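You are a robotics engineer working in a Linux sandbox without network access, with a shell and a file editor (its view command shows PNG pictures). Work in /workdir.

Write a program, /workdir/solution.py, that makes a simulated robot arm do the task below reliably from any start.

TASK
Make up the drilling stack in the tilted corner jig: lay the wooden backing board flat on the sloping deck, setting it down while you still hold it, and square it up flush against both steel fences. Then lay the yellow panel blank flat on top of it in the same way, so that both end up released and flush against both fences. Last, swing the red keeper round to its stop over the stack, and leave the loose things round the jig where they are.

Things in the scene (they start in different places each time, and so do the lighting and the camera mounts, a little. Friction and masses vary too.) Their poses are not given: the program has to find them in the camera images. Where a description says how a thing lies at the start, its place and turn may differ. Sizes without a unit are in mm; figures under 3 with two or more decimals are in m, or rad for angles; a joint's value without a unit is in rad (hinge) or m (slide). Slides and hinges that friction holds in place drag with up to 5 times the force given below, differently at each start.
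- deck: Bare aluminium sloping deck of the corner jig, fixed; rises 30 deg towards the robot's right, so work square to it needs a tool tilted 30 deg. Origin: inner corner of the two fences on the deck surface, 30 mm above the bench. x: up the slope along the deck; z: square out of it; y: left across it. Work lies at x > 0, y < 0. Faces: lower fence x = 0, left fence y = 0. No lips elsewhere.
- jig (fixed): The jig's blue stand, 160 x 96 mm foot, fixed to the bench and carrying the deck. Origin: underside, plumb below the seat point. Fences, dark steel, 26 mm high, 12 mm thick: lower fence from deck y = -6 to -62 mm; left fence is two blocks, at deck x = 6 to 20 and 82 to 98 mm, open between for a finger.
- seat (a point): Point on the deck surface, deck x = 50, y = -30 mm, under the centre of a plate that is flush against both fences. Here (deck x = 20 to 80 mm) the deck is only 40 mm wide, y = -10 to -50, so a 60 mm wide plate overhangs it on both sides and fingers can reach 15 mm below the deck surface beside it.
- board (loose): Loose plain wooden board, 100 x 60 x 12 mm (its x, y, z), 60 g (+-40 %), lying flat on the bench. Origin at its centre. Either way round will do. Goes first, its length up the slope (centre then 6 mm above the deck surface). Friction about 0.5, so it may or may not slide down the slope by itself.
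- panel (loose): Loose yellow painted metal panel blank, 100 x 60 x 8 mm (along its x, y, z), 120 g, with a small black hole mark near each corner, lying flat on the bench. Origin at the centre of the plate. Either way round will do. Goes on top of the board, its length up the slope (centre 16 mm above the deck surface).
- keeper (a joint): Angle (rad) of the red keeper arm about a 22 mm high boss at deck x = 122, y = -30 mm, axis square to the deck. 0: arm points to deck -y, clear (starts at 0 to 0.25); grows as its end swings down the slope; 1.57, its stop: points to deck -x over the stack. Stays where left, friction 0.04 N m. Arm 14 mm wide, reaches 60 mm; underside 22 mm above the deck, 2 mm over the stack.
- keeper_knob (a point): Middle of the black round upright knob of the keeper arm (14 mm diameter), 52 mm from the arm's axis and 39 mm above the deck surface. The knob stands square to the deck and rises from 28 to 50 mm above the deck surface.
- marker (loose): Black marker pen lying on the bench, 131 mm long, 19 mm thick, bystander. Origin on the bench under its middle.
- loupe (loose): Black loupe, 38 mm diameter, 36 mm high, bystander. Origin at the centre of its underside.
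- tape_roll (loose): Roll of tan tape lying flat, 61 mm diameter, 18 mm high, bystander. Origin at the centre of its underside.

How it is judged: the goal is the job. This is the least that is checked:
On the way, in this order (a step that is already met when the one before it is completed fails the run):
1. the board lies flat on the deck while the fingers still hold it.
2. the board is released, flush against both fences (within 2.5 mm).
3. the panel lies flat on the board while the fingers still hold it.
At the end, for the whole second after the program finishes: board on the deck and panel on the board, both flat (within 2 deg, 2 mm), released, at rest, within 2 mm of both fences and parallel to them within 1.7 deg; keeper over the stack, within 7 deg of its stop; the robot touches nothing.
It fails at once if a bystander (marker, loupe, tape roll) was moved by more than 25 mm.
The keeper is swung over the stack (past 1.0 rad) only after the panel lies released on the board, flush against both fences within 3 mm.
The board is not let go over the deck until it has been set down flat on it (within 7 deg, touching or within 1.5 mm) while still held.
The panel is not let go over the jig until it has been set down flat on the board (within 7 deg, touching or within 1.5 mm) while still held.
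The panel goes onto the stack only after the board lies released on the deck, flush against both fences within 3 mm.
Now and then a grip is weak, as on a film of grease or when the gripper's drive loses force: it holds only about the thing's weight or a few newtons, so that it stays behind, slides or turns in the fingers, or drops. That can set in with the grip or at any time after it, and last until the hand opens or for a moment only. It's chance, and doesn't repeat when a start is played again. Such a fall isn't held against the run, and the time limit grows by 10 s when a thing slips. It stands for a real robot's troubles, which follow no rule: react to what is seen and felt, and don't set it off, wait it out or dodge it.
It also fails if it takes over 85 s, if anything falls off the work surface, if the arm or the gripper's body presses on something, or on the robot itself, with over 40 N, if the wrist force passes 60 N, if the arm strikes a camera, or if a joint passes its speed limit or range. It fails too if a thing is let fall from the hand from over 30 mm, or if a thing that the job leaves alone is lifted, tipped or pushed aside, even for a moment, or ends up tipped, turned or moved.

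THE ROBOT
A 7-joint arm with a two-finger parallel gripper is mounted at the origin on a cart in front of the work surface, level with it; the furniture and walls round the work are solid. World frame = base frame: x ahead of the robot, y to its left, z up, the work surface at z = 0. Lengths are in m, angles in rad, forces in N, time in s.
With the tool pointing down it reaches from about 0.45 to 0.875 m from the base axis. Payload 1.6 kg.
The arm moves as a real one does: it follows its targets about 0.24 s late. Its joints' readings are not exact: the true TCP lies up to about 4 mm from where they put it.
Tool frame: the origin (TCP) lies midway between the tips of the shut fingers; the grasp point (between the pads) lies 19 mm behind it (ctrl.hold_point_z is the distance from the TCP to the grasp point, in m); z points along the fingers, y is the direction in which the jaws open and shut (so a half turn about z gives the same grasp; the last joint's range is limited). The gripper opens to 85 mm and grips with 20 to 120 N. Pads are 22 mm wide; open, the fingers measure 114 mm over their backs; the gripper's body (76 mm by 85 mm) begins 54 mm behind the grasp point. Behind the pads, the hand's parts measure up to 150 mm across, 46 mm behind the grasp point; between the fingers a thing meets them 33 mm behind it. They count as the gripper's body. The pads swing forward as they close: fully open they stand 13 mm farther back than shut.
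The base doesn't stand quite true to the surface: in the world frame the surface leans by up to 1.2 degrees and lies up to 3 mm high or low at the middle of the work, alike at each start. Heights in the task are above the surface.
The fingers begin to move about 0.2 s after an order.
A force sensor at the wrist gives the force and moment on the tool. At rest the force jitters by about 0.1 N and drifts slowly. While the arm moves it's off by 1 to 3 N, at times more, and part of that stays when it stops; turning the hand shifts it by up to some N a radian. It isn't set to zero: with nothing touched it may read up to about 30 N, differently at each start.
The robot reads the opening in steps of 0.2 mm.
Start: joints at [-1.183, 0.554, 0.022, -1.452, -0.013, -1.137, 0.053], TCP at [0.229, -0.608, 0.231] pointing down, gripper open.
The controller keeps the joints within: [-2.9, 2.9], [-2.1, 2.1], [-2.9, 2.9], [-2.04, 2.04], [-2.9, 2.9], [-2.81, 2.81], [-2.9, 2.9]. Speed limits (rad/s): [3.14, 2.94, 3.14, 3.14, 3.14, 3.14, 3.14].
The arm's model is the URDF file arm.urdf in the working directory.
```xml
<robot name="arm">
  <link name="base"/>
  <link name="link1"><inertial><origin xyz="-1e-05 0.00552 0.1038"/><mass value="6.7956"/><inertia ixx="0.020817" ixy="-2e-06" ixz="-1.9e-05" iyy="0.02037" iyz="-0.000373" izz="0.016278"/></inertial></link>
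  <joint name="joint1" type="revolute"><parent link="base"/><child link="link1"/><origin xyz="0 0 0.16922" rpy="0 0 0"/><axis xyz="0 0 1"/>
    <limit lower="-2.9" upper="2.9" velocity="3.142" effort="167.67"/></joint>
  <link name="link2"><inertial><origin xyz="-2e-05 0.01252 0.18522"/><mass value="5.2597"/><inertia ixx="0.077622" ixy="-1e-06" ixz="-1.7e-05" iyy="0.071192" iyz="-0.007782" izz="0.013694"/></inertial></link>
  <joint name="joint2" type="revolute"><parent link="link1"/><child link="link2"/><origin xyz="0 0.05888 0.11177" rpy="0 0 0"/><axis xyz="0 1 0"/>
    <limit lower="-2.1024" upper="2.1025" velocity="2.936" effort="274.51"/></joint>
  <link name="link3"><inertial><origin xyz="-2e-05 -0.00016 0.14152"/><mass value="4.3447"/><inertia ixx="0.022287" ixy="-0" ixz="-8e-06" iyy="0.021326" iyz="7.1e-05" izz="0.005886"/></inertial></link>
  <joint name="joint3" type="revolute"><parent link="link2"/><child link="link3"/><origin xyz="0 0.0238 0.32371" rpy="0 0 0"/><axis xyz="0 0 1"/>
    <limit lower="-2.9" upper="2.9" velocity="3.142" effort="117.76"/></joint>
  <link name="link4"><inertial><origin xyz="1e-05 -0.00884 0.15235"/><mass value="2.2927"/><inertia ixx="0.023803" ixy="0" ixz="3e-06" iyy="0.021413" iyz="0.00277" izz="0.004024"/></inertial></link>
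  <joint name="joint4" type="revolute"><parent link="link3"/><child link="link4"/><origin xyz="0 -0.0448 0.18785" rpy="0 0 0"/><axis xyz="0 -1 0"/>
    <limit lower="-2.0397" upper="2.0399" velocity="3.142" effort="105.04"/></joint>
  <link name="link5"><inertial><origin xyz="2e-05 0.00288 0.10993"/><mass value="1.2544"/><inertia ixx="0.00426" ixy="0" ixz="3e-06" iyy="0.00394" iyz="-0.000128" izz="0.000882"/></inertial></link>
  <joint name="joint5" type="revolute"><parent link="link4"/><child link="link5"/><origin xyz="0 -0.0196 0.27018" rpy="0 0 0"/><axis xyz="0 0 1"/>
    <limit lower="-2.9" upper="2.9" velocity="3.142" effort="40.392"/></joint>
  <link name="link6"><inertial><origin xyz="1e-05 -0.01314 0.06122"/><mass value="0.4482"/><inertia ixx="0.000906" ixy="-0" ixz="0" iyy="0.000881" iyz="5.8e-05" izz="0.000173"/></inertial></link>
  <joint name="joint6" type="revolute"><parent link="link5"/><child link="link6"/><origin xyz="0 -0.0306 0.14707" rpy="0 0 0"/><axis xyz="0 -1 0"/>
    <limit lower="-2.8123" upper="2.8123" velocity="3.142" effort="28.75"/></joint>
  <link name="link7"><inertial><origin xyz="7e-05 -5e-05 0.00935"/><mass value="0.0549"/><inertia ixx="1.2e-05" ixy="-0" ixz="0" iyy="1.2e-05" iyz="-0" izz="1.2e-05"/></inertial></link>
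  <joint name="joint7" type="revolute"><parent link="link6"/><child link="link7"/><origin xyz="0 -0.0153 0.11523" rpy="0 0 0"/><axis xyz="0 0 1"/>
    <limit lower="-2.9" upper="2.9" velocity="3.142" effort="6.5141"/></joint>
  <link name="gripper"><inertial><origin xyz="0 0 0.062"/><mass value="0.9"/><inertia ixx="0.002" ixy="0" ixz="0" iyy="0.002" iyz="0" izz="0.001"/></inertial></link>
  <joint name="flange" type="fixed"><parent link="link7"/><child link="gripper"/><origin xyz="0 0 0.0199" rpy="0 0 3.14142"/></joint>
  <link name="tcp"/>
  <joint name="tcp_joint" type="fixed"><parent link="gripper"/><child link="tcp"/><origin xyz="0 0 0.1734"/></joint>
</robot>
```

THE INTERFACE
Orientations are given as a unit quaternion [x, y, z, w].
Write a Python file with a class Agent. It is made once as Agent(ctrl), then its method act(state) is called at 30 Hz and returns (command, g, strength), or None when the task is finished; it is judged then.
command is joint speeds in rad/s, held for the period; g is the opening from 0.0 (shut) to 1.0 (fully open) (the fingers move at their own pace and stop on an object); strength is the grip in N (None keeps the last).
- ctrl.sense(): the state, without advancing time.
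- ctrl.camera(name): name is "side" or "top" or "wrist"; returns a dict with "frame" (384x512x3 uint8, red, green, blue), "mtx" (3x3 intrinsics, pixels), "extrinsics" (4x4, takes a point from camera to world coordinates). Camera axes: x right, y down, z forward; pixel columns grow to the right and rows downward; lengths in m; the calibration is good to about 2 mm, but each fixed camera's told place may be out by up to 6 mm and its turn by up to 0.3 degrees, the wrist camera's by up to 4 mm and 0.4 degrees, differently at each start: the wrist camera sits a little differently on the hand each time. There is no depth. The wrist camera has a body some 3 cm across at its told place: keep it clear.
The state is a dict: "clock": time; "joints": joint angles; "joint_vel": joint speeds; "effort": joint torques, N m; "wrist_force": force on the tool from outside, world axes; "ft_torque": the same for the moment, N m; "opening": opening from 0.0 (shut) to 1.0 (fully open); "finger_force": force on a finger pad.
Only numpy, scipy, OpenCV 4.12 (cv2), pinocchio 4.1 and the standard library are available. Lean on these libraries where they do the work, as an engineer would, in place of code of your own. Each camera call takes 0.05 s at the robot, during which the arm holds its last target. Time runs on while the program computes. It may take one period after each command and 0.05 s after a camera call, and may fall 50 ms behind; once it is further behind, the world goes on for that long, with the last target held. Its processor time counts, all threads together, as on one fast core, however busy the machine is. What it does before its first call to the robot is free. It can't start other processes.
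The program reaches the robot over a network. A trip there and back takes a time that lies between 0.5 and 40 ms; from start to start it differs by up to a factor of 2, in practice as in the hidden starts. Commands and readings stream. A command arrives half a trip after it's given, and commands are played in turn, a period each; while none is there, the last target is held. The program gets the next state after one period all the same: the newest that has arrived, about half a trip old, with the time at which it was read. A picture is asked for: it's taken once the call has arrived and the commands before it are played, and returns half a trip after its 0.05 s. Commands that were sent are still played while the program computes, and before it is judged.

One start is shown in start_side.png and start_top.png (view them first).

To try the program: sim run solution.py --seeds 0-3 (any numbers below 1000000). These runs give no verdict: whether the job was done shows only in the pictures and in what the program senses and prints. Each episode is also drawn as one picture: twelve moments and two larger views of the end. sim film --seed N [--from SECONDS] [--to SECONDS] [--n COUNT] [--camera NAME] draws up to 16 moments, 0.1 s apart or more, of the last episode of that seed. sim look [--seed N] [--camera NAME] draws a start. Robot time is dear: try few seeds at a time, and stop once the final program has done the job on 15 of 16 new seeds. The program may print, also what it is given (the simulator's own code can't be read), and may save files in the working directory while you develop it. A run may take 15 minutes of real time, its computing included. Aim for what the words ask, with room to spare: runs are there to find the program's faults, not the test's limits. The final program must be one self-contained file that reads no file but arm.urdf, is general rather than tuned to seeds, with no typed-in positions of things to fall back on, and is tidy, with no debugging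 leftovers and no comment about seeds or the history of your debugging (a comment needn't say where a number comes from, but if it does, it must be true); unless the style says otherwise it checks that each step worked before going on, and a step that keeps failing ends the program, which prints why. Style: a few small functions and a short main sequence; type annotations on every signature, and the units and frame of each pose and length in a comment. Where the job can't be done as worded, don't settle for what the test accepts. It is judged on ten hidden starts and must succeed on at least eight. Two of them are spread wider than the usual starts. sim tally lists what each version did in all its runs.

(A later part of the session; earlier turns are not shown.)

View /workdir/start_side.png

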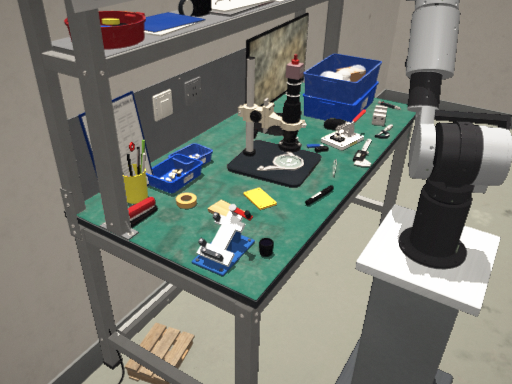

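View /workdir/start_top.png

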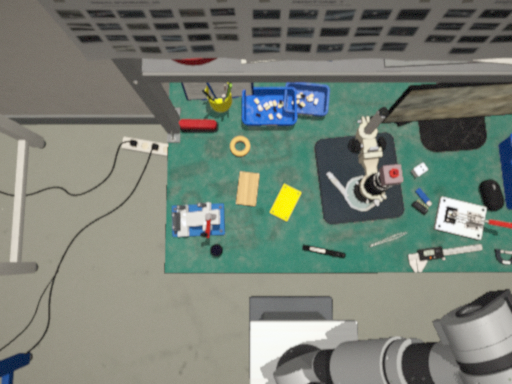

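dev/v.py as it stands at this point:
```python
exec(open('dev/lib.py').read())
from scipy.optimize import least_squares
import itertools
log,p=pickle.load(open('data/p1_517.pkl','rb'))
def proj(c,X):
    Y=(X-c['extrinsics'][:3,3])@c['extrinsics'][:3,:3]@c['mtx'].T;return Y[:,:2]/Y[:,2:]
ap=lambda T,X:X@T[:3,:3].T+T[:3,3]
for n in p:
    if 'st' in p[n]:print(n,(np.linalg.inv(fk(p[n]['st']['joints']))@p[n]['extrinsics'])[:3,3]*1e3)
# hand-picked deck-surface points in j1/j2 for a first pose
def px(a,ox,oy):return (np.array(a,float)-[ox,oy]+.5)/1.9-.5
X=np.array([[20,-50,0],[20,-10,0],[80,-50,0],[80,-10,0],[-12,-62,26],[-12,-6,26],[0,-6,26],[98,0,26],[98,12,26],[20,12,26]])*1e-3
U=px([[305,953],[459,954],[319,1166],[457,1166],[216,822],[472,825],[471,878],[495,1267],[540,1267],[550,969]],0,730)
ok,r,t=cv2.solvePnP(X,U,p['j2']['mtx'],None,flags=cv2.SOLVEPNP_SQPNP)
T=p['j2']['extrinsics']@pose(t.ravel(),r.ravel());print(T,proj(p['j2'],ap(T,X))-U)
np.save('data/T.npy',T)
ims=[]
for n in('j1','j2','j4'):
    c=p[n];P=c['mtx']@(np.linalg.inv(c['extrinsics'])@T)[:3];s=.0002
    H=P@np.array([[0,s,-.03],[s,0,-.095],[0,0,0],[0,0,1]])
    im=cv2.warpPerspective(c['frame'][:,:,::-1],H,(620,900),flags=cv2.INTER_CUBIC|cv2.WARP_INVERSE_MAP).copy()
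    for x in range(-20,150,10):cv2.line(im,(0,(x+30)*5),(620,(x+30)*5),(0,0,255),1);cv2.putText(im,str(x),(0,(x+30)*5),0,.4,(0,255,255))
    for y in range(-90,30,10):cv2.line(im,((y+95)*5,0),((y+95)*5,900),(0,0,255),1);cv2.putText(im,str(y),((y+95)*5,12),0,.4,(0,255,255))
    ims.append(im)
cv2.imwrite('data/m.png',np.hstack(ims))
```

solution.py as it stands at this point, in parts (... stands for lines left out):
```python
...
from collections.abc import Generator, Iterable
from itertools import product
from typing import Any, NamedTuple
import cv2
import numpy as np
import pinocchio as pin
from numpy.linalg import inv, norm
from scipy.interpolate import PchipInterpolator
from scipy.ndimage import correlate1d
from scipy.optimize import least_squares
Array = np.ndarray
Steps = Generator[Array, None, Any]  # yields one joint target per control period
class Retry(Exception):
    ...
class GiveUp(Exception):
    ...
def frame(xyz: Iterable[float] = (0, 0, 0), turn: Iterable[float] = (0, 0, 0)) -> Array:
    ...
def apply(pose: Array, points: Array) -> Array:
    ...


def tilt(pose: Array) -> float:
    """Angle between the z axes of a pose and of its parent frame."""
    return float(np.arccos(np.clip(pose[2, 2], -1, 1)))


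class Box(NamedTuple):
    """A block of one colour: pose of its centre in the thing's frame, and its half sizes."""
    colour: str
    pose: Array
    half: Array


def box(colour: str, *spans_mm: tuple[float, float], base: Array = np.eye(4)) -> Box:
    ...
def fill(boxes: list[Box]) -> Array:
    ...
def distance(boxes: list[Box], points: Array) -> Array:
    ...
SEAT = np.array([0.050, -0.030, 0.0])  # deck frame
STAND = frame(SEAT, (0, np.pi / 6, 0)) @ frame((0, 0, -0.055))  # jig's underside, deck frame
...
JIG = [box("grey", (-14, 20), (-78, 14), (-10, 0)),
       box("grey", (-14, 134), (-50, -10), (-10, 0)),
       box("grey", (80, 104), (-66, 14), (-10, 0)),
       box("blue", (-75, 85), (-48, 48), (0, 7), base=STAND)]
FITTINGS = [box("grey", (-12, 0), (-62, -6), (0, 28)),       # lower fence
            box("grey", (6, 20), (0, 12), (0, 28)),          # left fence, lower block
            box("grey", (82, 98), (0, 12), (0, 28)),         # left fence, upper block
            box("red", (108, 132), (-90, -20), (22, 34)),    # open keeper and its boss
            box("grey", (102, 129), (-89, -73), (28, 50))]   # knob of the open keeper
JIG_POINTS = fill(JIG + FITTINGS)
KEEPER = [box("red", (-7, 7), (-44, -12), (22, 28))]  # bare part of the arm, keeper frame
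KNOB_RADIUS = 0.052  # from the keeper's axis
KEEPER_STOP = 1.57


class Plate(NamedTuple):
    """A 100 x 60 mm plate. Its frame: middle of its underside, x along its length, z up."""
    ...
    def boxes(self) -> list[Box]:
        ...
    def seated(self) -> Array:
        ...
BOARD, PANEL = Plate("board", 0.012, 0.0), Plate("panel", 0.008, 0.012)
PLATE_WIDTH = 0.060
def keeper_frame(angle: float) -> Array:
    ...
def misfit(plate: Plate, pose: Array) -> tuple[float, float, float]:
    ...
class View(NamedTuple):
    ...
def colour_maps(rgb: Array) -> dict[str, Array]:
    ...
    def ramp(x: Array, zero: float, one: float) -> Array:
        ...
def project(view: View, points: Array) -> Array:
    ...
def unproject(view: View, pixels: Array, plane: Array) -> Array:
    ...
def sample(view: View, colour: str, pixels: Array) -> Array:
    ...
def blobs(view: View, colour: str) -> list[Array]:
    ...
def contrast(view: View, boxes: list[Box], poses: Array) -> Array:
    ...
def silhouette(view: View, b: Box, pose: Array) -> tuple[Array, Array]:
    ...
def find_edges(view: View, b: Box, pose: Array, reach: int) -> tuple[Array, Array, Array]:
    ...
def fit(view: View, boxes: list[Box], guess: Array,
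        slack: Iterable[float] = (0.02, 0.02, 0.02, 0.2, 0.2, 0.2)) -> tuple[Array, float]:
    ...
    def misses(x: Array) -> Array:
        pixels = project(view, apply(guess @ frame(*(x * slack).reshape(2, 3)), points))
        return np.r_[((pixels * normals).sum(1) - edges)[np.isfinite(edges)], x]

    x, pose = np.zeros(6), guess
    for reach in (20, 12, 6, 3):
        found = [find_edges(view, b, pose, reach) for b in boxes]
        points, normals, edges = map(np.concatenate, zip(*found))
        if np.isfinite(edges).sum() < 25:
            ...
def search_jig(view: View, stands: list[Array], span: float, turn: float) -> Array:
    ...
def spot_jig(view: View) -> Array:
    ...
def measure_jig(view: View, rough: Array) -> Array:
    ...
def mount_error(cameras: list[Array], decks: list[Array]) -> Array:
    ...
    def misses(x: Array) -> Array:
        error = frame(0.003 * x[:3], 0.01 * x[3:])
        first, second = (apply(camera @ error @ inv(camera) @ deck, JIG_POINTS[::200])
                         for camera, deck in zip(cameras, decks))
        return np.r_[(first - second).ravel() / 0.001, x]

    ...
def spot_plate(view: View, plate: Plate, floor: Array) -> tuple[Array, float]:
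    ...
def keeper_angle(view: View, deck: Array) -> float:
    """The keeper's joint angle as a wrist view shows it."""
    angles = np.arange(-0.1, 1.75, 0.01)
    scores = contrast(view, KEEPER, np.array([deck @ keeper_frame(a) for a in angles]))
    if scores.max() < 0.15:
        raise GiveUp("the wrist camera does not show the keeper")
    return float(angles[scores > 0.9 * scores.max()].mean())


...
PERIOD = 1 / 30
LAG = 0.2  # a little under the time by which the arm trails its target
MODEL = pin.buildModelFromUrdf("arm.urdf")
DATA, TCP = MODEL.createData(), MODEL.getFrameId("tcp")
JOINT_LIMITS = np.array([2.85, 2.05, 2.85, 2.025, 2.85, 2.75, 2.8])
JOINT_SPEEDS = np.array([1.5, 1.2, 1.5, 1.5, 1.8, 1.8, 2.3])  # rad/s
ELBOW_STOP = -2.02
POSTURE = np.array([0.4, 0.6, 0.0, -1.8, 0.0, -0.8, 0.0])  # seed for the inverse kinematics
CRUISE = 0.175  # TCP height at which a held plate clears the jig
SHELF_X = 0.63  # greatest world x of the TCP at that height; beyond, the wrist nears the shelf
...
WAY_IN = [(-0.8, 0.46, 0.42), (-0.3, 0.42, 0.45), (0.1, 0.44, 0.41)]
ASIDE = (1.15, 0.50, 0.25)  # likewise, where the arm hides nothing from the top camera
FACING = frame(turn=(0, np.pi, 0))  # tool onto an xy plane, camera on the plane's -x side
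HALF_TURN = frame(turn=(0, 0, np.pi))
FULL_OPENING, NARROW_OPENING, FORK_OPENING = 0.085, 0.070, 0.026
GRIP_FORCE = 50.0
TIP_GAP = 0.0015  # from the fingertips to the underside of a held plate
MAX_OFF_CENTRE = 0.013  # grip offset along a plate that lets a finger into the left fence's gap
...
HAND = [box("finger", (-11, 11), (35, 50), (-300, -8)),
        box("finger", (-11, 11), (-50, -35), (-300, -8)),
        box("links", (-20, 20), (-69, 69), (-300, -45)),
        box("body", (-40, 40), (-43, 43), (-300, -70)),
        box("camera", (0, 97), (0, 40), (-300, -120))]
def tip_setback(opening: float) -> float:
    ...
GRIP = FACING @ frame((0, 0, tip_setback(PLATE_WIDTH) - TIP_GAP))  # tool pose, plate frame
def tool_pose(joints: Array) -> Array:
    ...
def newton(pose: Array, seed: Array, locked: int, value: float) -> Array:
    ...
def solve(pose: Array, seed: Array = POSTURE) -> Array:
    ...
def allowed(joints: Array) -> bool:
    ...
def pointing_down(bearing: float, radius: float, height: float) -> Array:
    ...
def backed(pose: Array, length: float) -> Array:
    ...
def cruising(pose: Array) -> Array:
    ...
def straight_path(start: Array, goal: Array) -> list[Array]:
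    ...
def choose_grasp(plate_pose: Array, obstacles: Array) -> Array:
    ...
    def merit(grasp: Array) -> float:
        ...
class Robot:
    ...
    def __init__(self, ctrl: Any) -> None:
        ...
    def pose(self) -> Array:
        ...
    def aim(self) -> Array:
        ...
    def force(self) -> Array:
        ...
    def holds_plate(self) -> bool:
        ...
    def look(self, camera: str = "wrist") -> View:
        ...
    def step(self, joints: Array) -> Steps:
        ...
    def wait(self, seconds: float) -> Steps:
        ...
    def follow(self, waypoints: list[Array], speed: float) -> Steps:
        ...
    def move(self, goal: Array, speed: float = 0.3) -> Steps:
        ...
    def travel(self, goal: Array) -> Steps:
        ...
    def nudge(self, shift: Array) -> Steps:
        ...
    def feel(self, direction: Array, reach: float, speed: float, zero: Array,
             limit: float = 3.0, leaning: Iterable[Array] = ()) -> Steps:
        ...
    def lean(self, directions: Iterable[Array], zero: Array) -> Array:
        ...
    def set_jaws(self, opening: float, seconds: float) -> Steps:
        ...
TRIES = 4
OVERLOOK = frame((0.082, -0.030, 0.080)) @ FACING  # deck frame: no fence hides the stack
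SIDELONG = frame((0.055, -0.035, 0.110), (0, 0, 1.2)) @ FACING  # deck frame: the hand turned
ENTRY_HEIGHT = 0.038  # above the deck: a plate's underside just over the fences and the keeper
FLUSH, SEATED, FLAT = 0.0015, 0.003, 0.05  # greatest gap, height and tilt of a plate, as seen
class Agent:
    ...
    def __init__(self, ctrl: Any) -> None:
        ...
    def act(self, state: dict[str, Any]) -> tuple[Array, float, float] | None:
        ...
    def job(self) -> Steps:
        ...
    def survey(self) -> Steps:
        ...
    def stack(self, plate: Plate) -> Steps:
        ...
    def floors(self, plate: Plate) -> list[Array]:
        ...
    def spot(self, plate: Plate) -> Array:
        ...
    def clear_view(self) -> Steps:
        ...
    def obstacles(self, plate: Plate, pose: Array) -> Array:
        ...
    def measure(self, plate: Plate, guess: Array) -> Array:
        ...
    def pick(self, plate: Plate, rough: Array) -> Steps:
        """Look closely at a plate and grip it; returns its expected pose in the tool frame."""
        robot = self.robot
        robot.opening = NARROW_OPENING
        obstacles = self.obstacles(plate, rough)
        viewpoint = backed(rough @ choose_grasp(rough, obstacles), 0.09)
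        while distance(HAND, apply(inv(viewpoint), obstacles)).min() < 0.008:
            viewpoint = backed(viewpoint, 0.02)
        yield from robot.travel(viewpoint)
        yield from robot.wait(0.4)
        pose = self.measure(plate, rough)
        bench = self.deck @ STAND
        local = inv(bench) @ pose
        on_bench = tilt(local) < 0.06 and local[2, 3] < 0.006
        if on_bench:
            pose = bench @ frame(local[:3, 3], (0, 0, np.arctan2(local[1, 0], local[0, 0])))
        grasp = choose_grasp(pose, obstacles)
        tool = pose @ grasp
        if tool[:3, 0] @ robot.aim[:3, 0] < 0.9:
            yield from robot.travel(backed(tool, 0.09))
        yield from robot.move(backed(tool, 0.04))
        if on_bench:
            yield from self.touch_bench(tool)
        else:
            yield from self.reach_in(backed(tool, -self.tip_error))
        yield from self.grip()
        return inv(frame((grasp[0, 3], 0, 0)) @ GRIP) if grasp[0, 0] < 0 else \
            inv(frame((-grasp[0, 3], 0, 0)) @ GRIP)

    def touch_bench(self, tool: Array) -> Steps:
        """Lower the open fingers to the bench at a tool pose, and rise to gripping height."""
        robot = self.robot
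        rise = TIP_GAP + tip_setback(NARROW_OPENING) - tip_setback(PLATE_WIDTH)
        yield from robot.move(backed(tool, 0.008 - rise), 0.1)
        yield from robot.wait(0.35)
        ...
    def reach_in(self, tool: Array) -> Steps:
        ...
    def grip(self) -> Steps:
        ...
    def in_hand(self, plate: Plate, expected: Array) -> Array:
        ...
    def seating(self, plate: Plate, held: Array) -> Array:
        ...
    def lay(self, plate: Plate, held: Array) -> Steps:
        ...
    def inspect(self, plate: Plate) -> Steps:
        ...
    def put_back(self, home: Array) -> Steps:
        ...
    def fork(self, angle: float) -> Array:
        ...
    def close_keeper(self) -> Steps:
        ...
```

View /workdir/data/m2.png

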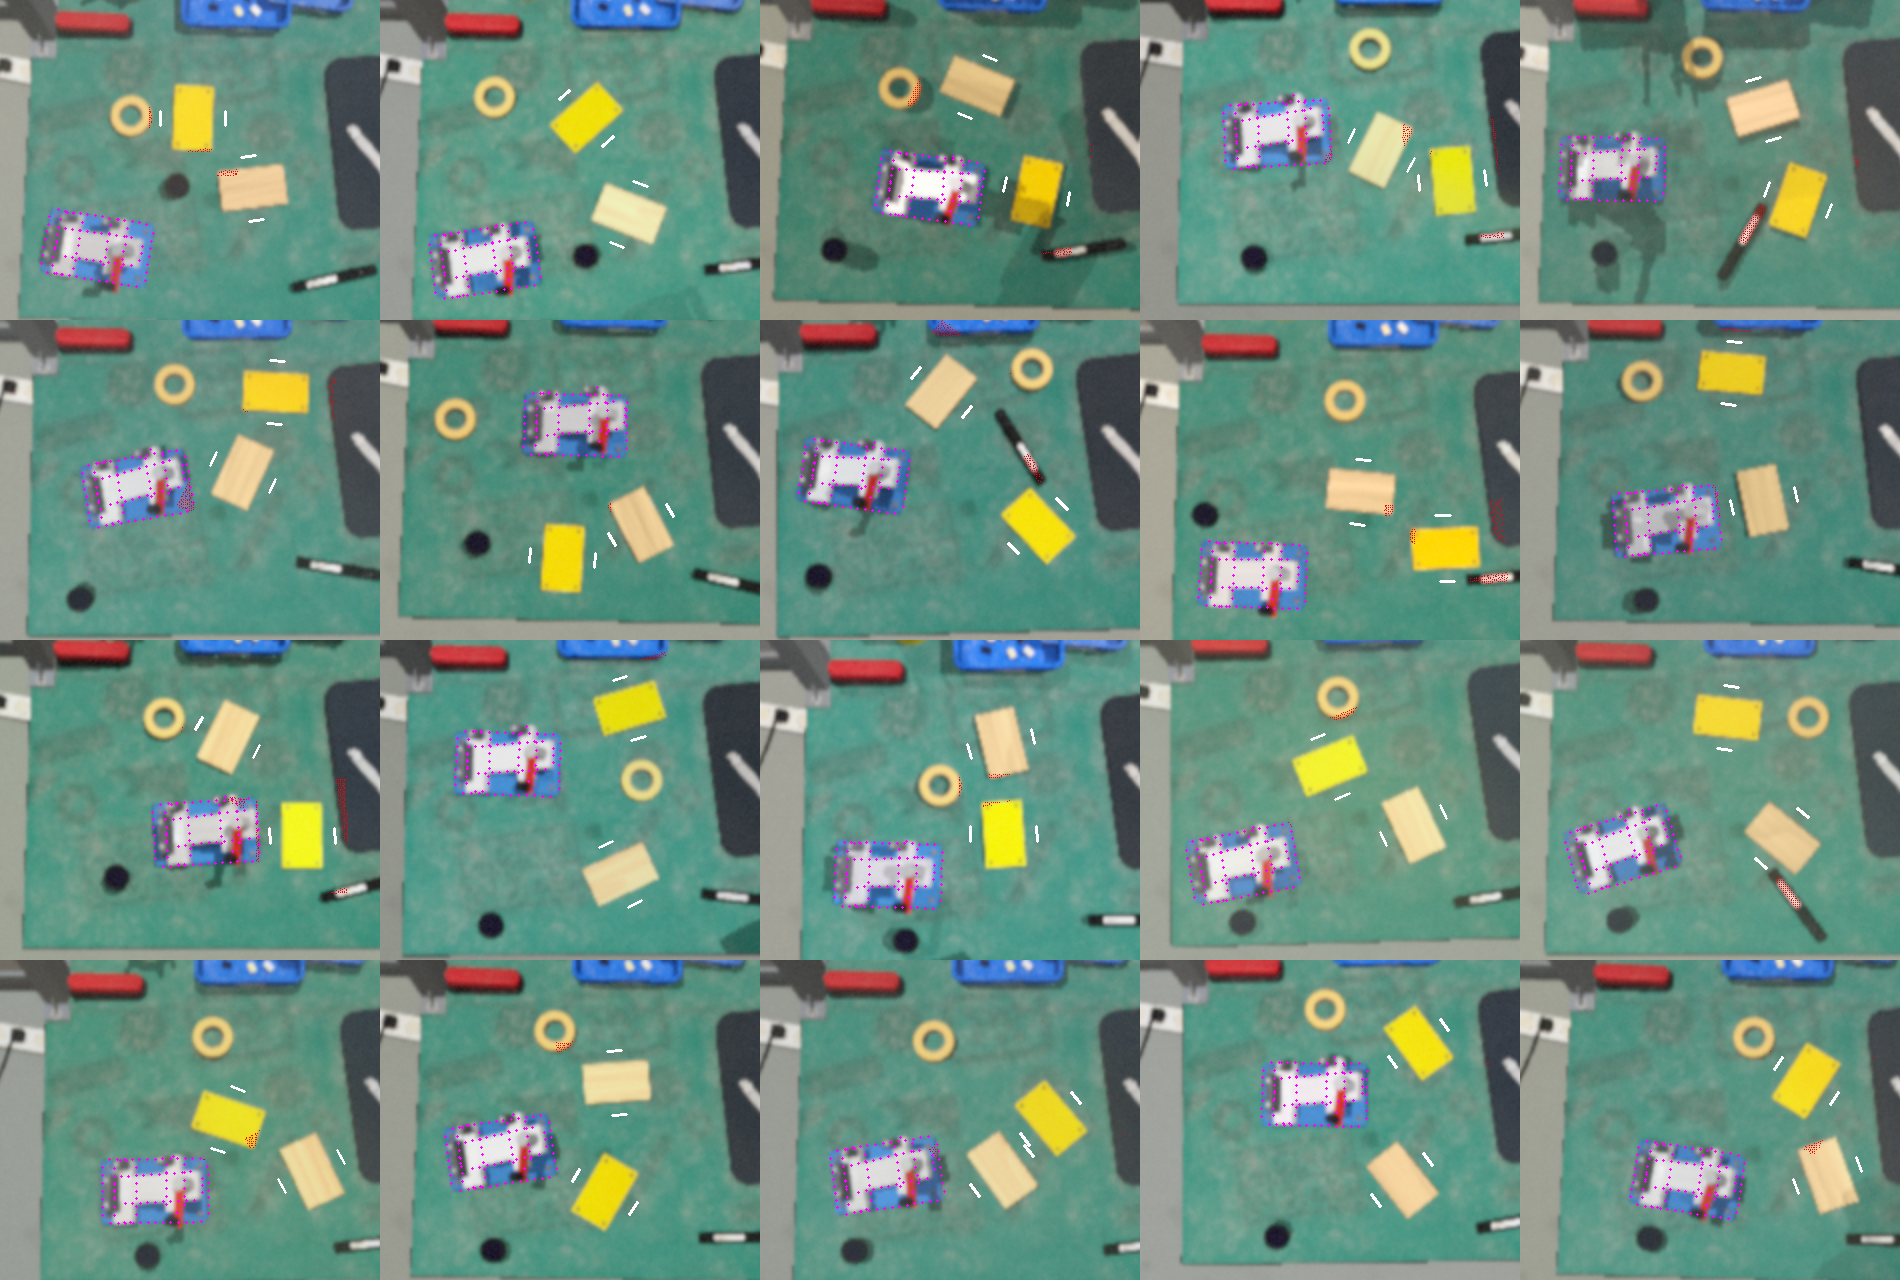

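```bash
cd /workdir; python3 - <<'E'
s=open('solution.py').read()
def rep(a,b):
    global s
    assert s.count(a)==1,a
    s=s.replace(a,b)
rep(".ravel() / 0.001, x]",".ravel() / 0.0003, x]")
rep("np.isfinite(edges).sum() < 25","np.isfinite(edges).sum() < 15")
rep("""    if scores.max() < 0.15:
        raise GiveUp("the wrist camera does not show the keeper")
    return float(angles[scores > 0.9 * scores.max()].mean())
""","""    guess = deck @ keeper_frame(angles[np.argmax(scores)])
    pose, share = fit(view, KEEPER, guess, (0, 0, 0, 0, 0, 0.2))
    if share < 0.2:
        raise GiveUp("the wrist camera does not show the keeper")
    return -heading(inv(deck) @ pose)
""")
rep("""class Box(NamedTuple):""",'''def heading(pose: Array) -> float:
    """Turn of a pose's x axis about its parent frame's z axis."""
    return float(np.arctan2(pose[1, 0], pose[0, 0]))


class Box(NamedTuple):''')
rep("np.arctan2(local[1, 0], local[0, 0])","heading(local)")
rep("(-44, -12), (22, 28))]  # bare part of the arm, keeper frame","(-60, -10), (22, 28))]  # keeper frame")
rep("""        return inv(frame((grasp[0, 3], 0, 0)) @ GRIP) if grasp[0, 0] < 0 else \\
            inv(frame((-grasp[0, 3], 0, 0)) @ GRIP)
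""","""        return frame((inv(grasp)[0, 3], 0, 0)) @ inv(GRIP)
""")
rep("choose_grasp(rough, obstacles), 0.09)","choose_grasp(rough, obstacles), 0.07)")
rep("robot.travel(backed(tool, 0.09))","robot.travel(backed(tool, 0.07))")
open('solution.py','w').write(s)
E
cat > dev/tail.py <<'E'

# ---- development logging
import pickle as _pk, time as _t, functools as _ft
np.set_printoptions(precision=2,suppress=True,linewidth=170)
_L={'log':[],'pics':[],'ev':[]};_A=[]
def _show(T):return np.r_[T[:3,3]*1e3,np.degrees(pin.log3(T[:3,:3]))]
def _p(*a):
    t=_A[0].state['clock'] if _A else 0;_L['ev'].append('%5.1f '%t+' '.join(map(str,a)))
_look=Robot.look
def look(self,camera='wrist'):
    if not _A:_A.append(self)
    real=self.ctrl
    class C:
        def camera(_,n):
            s=real.camera(n);_L['pics'].append(dict(s,t=self.state['clock'],cam=n,err=self.mount_error));return s
    self.ctrl=C();v=_look(self,camera);self.ctrl=real;return v
Robot.look=look
_fit=fit
def fit(view,boxes,guess,*a):
    r=_fit(view,boxes,guess,*a);_L['share']=r[1]
    if boxes[0].colour in('grey','red'):_p('  fit',boxes[0].colour,'%.2f'%r[1])
    return r
def _wrap(cls,name,fmt,gen=True):
    f=getattr(cls,name)
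    def g(self,*a):
        r=yield from f(self,*a);_p(name,fmt(self,a,r));return r
    def h(self,*a):
        r=f(self,*a);_p(name,fmt(self,a,r));return r
    setattr(cls,name,g if gen else h)
_wrap(Agent,'survey',lambda s,a,r:(_show(s.deck@STAND),_show(s.robot.mount_error),'keeper %.2f'%s.keeper))
_wrap(Agent,'measure',lambda s,a,r:(a[0].name,_show(inv(a[1])@r),'%.2f'%_fit(_V(),a[0].boxes,r)[1]),False)
def _V():
    c=_L['pics'][-1];return View(colour_maps(c['frame']),c['mtx'],c['extrinsics']@c['err'])
_wrap(Agent,'in_hand',lambda s,a,r:(_show(GRIP@r),'%.2f'%_L['share'],'vs seat',_show(inv(s.deck@a[0].seated)@s.robot.pose@r)),False)
_wrap(Agent,'touch_bench',lambda s,a,r:'tip_error %.1f'%(s.tip_error*1e3))
_wrap(Agent,'grip',lambda s,a,r:'%.1f mm %.0f N'%(s.robot.state['opening']*85,s.robot.state['finger_force']))
_wrap(Robot,'feel',lambda s,a,r:(r,'F',_D[0].deck[:3,:3].T@(s.force-a[3]),'tcp',(inv(_D[0].deck)@s.pose)[:3,3]*1e3))
_wrap(Agent,'inspect',lambda s,a,r:'GAP %.2f h %.2f tilt %.2f'%tuple(np.array(misfit(a[0],inv(s.deck)@r))*[1e3,1e3,57.3]))
_ka=keeper_angle
def keeper_angle(v,d):
    r=_ka(v,d);_p('keeper %.3f'%r);return r
_D=[];_act=Agent.act
def act(self,st):
    if not _D:_D.append(self)
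    _L['log'].append(dict(st,q=self.robot.target,g=self.robot.opening))
    try:r=_act(self,st)
    except Exception:
        import traceback;traceback.print_exc();r=None
    if r is None:
        _L['deck']=self.deck;n='data/r_%03d_%03d'%tuple((self.deck@STAND)[:2,3]*1e3)
        _pk.dump(_L,open(n+'.pkl','wb'));open(n+'.txt','w').write('\n'.join(_L['ev']).replace('array',''));print(n)
        for e in _L['ev']:
            if 'GAP' in e or 'keeper' in e:print(e.replace('array',''))
    return r
Agent.act=act
E
cat > dev/go.sh <<'E'
cd /workdir; cat solution.py dev/tail.py > dev/run.py; sim run dev/run.py --seeds $1
E
OMP_NUM_THREADS=1 python3 dev/off.py | head -14; sh dev/go.sh 0; cat $(ls -t data/r_*.txt | head -1)
```

```text
spot 0.02308367 [ 515.406  225.913    0.       0.       0.    -101.459]
j4 0.039407059999999994 [ 505.381  226.225    3.479    0.787    0.853 -100.066] 0.562 0.14168219751714767
j2 0.040230639999999984 [508.449 222.873   4.809   0.271   0.087 -99.929] 0.6576923076923077 0.11921350060891078
[-1.546 -1.286 -0.403  0.384  0.285  0.167]
[508.722 225.366   2.949   0.837   0.097 -99.83 ]
panel 0.002143140287391937 1.0 [160.994 -67.458   0.892   0.468  -0.231  33.735] 0.5141855118147731 0.009825830000000035
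board 0.0022332307522781314 0.9935897435897436 [ 30.093 151.621   0.122   0.229  -0.164 151.91 ] 0.20636709341379983 0.00952389000000009
g0.85 0.0020621590682986133 1.0 [ 31.596 155.016   0.183   0.447  -0.214 151.158] 0.36366327760389583 0.009492110000000054
g0.5 0.0036940175053221834 0.8791946308724832 [ 31.569 155.006   0.134   0.693  -0.357 151.079] 0.5723042783276606 0.01097118000000008
j0 0.005541012167206177 1.0 [ 29.308 150.865  -0.15    0.555   2.957 151.682] 2.2039539054078814 0.009562109999999957
j0 0.008329396867694943 0.9866666666666667 [162.579 -69.684  -1.264   1.148   0.045  34.105] 1.1323717150819266 0.009021009999999996
grip 0.9463087248322147 [ 3.064 -0.099 -0.601  0.001  1.049 -0.425]
held 0.9395973154362416 [ 2.888 -0.06  -0.593 -0.004  0.868 -0.339]
 1 jig 0.568 0.304  -73 c0.34 q3 0.00 q7 -2.04 True | 0.593 0.072 r0.597 e0.016 g -0  0 jig  66 cl  16 q3 0.00 | 0.435 0.127 r0.453 e0.011 g -0  0 jig  26 cl  99 q3 -0.39 0.08
seed 0: ran (47.04 s, 0.33 s of it while the program computed)
  peaks (forces smoothed over 0.04 s; joint_speed as a share of its limit): {'wrist_N': 26.42, 'joint_speed': 0.68}
  printed:
    Done: both plates are stacked flush and the keeper is at its stop.
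    data/r_509_225
      5.1 keeper 0.127
      5.1 survey (([509.36, 225.08,   3.39,   0.4 ,  -0.62, -99.82]), ([-2.32, -4.76, -1.54, -0.51,  0.57,  0.42]), 'keeper 0.13')
     21.4 inspect GAP 0.15 h 0.54 tilt 1.42
     39.3 inspect GAP 0.22 h 0.39 tilt 1.40
     39.3 keeper 0.129
     45.7 keeper 1.571
seed 0 drawn, picture: /workdir/pics/film_3_0.png
1 run
  3.7   fit grey 0.64
  5.1   fit grey 0.62
  5.1   fit red 0.31
  5.1 keeper 0.127
  5.1 survey (([509.36, 225.08,   3.39,   0.4 ,  -0.62, -99.82]), ([-2.32, -4.76, -1.54, -0.51,  0.57,  0.42]), 'keeper 0.13')
  7.2 measure ('board', ([ 1.92,  1.03,  0.  ,  0.39, -0.02,  0.02]), '1.00')
  9.8 feel (True, 'F', ([ 6.39, -1.45,  9.59]), 'tcp', ([ 43.96, 121.37, -69.47]))
  9.9 touch_bench tip_error -0.3
 10.6 grip 58.3 mm 54 N
 11.0 in_hand (([-1.03, -0.33,  0.21, -0.  ,  0.3 , -0.3 ]), '0.92', 'vs seat', ([  7.16, 151.26, -44.04,  -7.42,  29.64, -27.94]))
 12.5 in_hand (([-0.9 , -0.4 ,  0.19, -0.  , -0.1 , -0.15]), '0.92', 'vs seat', ([ 24.25,  29.5 , 122.58,  -2.43,   7.4 ,  -6.8 ]))
 13.4 in_hand (([-0.81, -0.4 ,  0.16, -0.  , -0.52, -0.13]), '0.92', 'vs seat', ([ 5.55, -3.61, 61.07, -0.02, -0.58,  0.  ]))
 15.1 feel (False, 'F', ([-0.2 , -0.56,  0.14]), 'tcp', ([ 55.8 , -33.56,   6.39]))
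 16.2 feel (True, 'F', ([ 0.15, -1.23,  6.15]), 'tcp', ([ 55.76, -33.56,  -4.45]))
 17.6 feel (True, 'F', ([6.37, 2.06, 0.46]), 'tcp', ([ 50.58, -33.37,  -4.31]))
 19.0 feel (True, 'F', ([ 5.13, -7.9 ,  3.39]), 'tcp', ([ 50.61, -29.95,  -4.29]))
 19.4 in_hand (([ 4.99, -0.46, -0.01, -0.  ,  0.13, -0.27]), '0.88', 'vs seat', ([ 5.62, -0.35, -0.03, -0.27,  0.34, -0.1 ]))
 21.4 measure ('board', ([-0.03, -0.04, -0.54,  0.12, -1.41,  0.13]), '0.98')
 21.4 inspect GAP 0.15 h 0.54 tilt 1.42
 24.5 measure ('panel', ([-0.92,  0.35,  0.13, -0.63,  1.26, -0.23]), '1.00')
 27.1 feel (True, 'F', ([ 9.31, -2.95, 17.67]), 'tcp', ([ 158.27,  -98.3 , -135.81]))
 27.3 touch_bench tip_error 0.1
 27.9 grip 58.1 mm 54 N
 28.4 in_hand (([-0.39, -0.27,  0.55, -0.  , -0.81, -0.11]), '0.87', 'vs seat', ([ 123.03,  -68.12, -122.94,  -39.08,   11.05, -142.  ]))
 30.9 in_hand (([-0.32, -0.38,  0.31, -0.  , -0.9 , -0.05]), '0.86', 'vs seat', ([ 17.98,  -7.67, 116.26,  -0.86,   1.37,  -8.22]))
 31.7 in_hand (([-0.23, -0.35,  0.49, -0.  , -1.47,  0.02]), '0.84', 'vs seat', ([ 5.47, -4.19, 50.82,  0.01, -0.68,  0.15]))
 33.0 feel (False, 'F', ([-0.22, -0.09, -0.05]), 'tcp', ([ 55.18, -33.62,  18.55]))
 34.2 feel (True, 'F', ([ 0.73, -1.5 ,  5.96]), 'tcp', ([ 55.02, -33.66,   7.57]))
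 35.6 feel (True, 'F', ([6.12, 1.36, 0.62]), 'tcp', ([ 49.8 , -33.56,   7.67]))
 37.0 feel (True, 'F', ([ 4.81, -7.91,  3.12]), 'tcp', ([ 49.8 , -29.88,   7.61]))
 37.4 in_hand (([ 2.27, -0.44,  0.5 , -0.  , -1.31, -0.16]), '0.80', 'vs seat', ([ 2.17, -0.28,  0.31, -0.29, -0.12, -0.16]))
 39.3 measure ('panel', ([-0.05, -0.15, -0.39, -0.6 , -1.27,  0.08]), '1.00')
 39.3 inspect GAP 0.22 h 0.39 tilt 1.40
 39.3   fit red 0.28
 39.3 keeper 0.129
 44.2 feel (True, 'F', ([-1.64, -7.49,  3.95]), 'tcp', ([ 70.05, -23.29,  35.  ]))
 45.7   fit red 0.53
 45.7 keeper 1.571
Exception ignored on flushing sys.stdout:
BrokenPipeError: [Errno 32] Broken pipe
```

View /workdir/pics/film_3_0.png

```bash
cd /workdir; cat > dev/sheet.py <<'E'
import sys,pickle,cv2,numpy as np
L=pickle.load(open(sys.argv[1],'rb'));ims=[]
for c in L['pics']:
    im=c['frame'][:,:,::-1].copy();cv2.putText(im,'%.1f'%c['t'],(5,20),0,.7,(0,255,255),2);ims.append(cv2.resize(im,None,fx=.75,fy=.75,interpolation=cv2.INTER_AREA))
while len(ims)%5:ims.append(ims[0]*0)
cv2.imwrite('data/m.png',np.vstack([np.hstack(ims[i:i+5]) for i in range(0,len(ims),5)]))
E
python3 dev/sheet.py data/r_509_225.pkl
```

View /workdir/data/m.png

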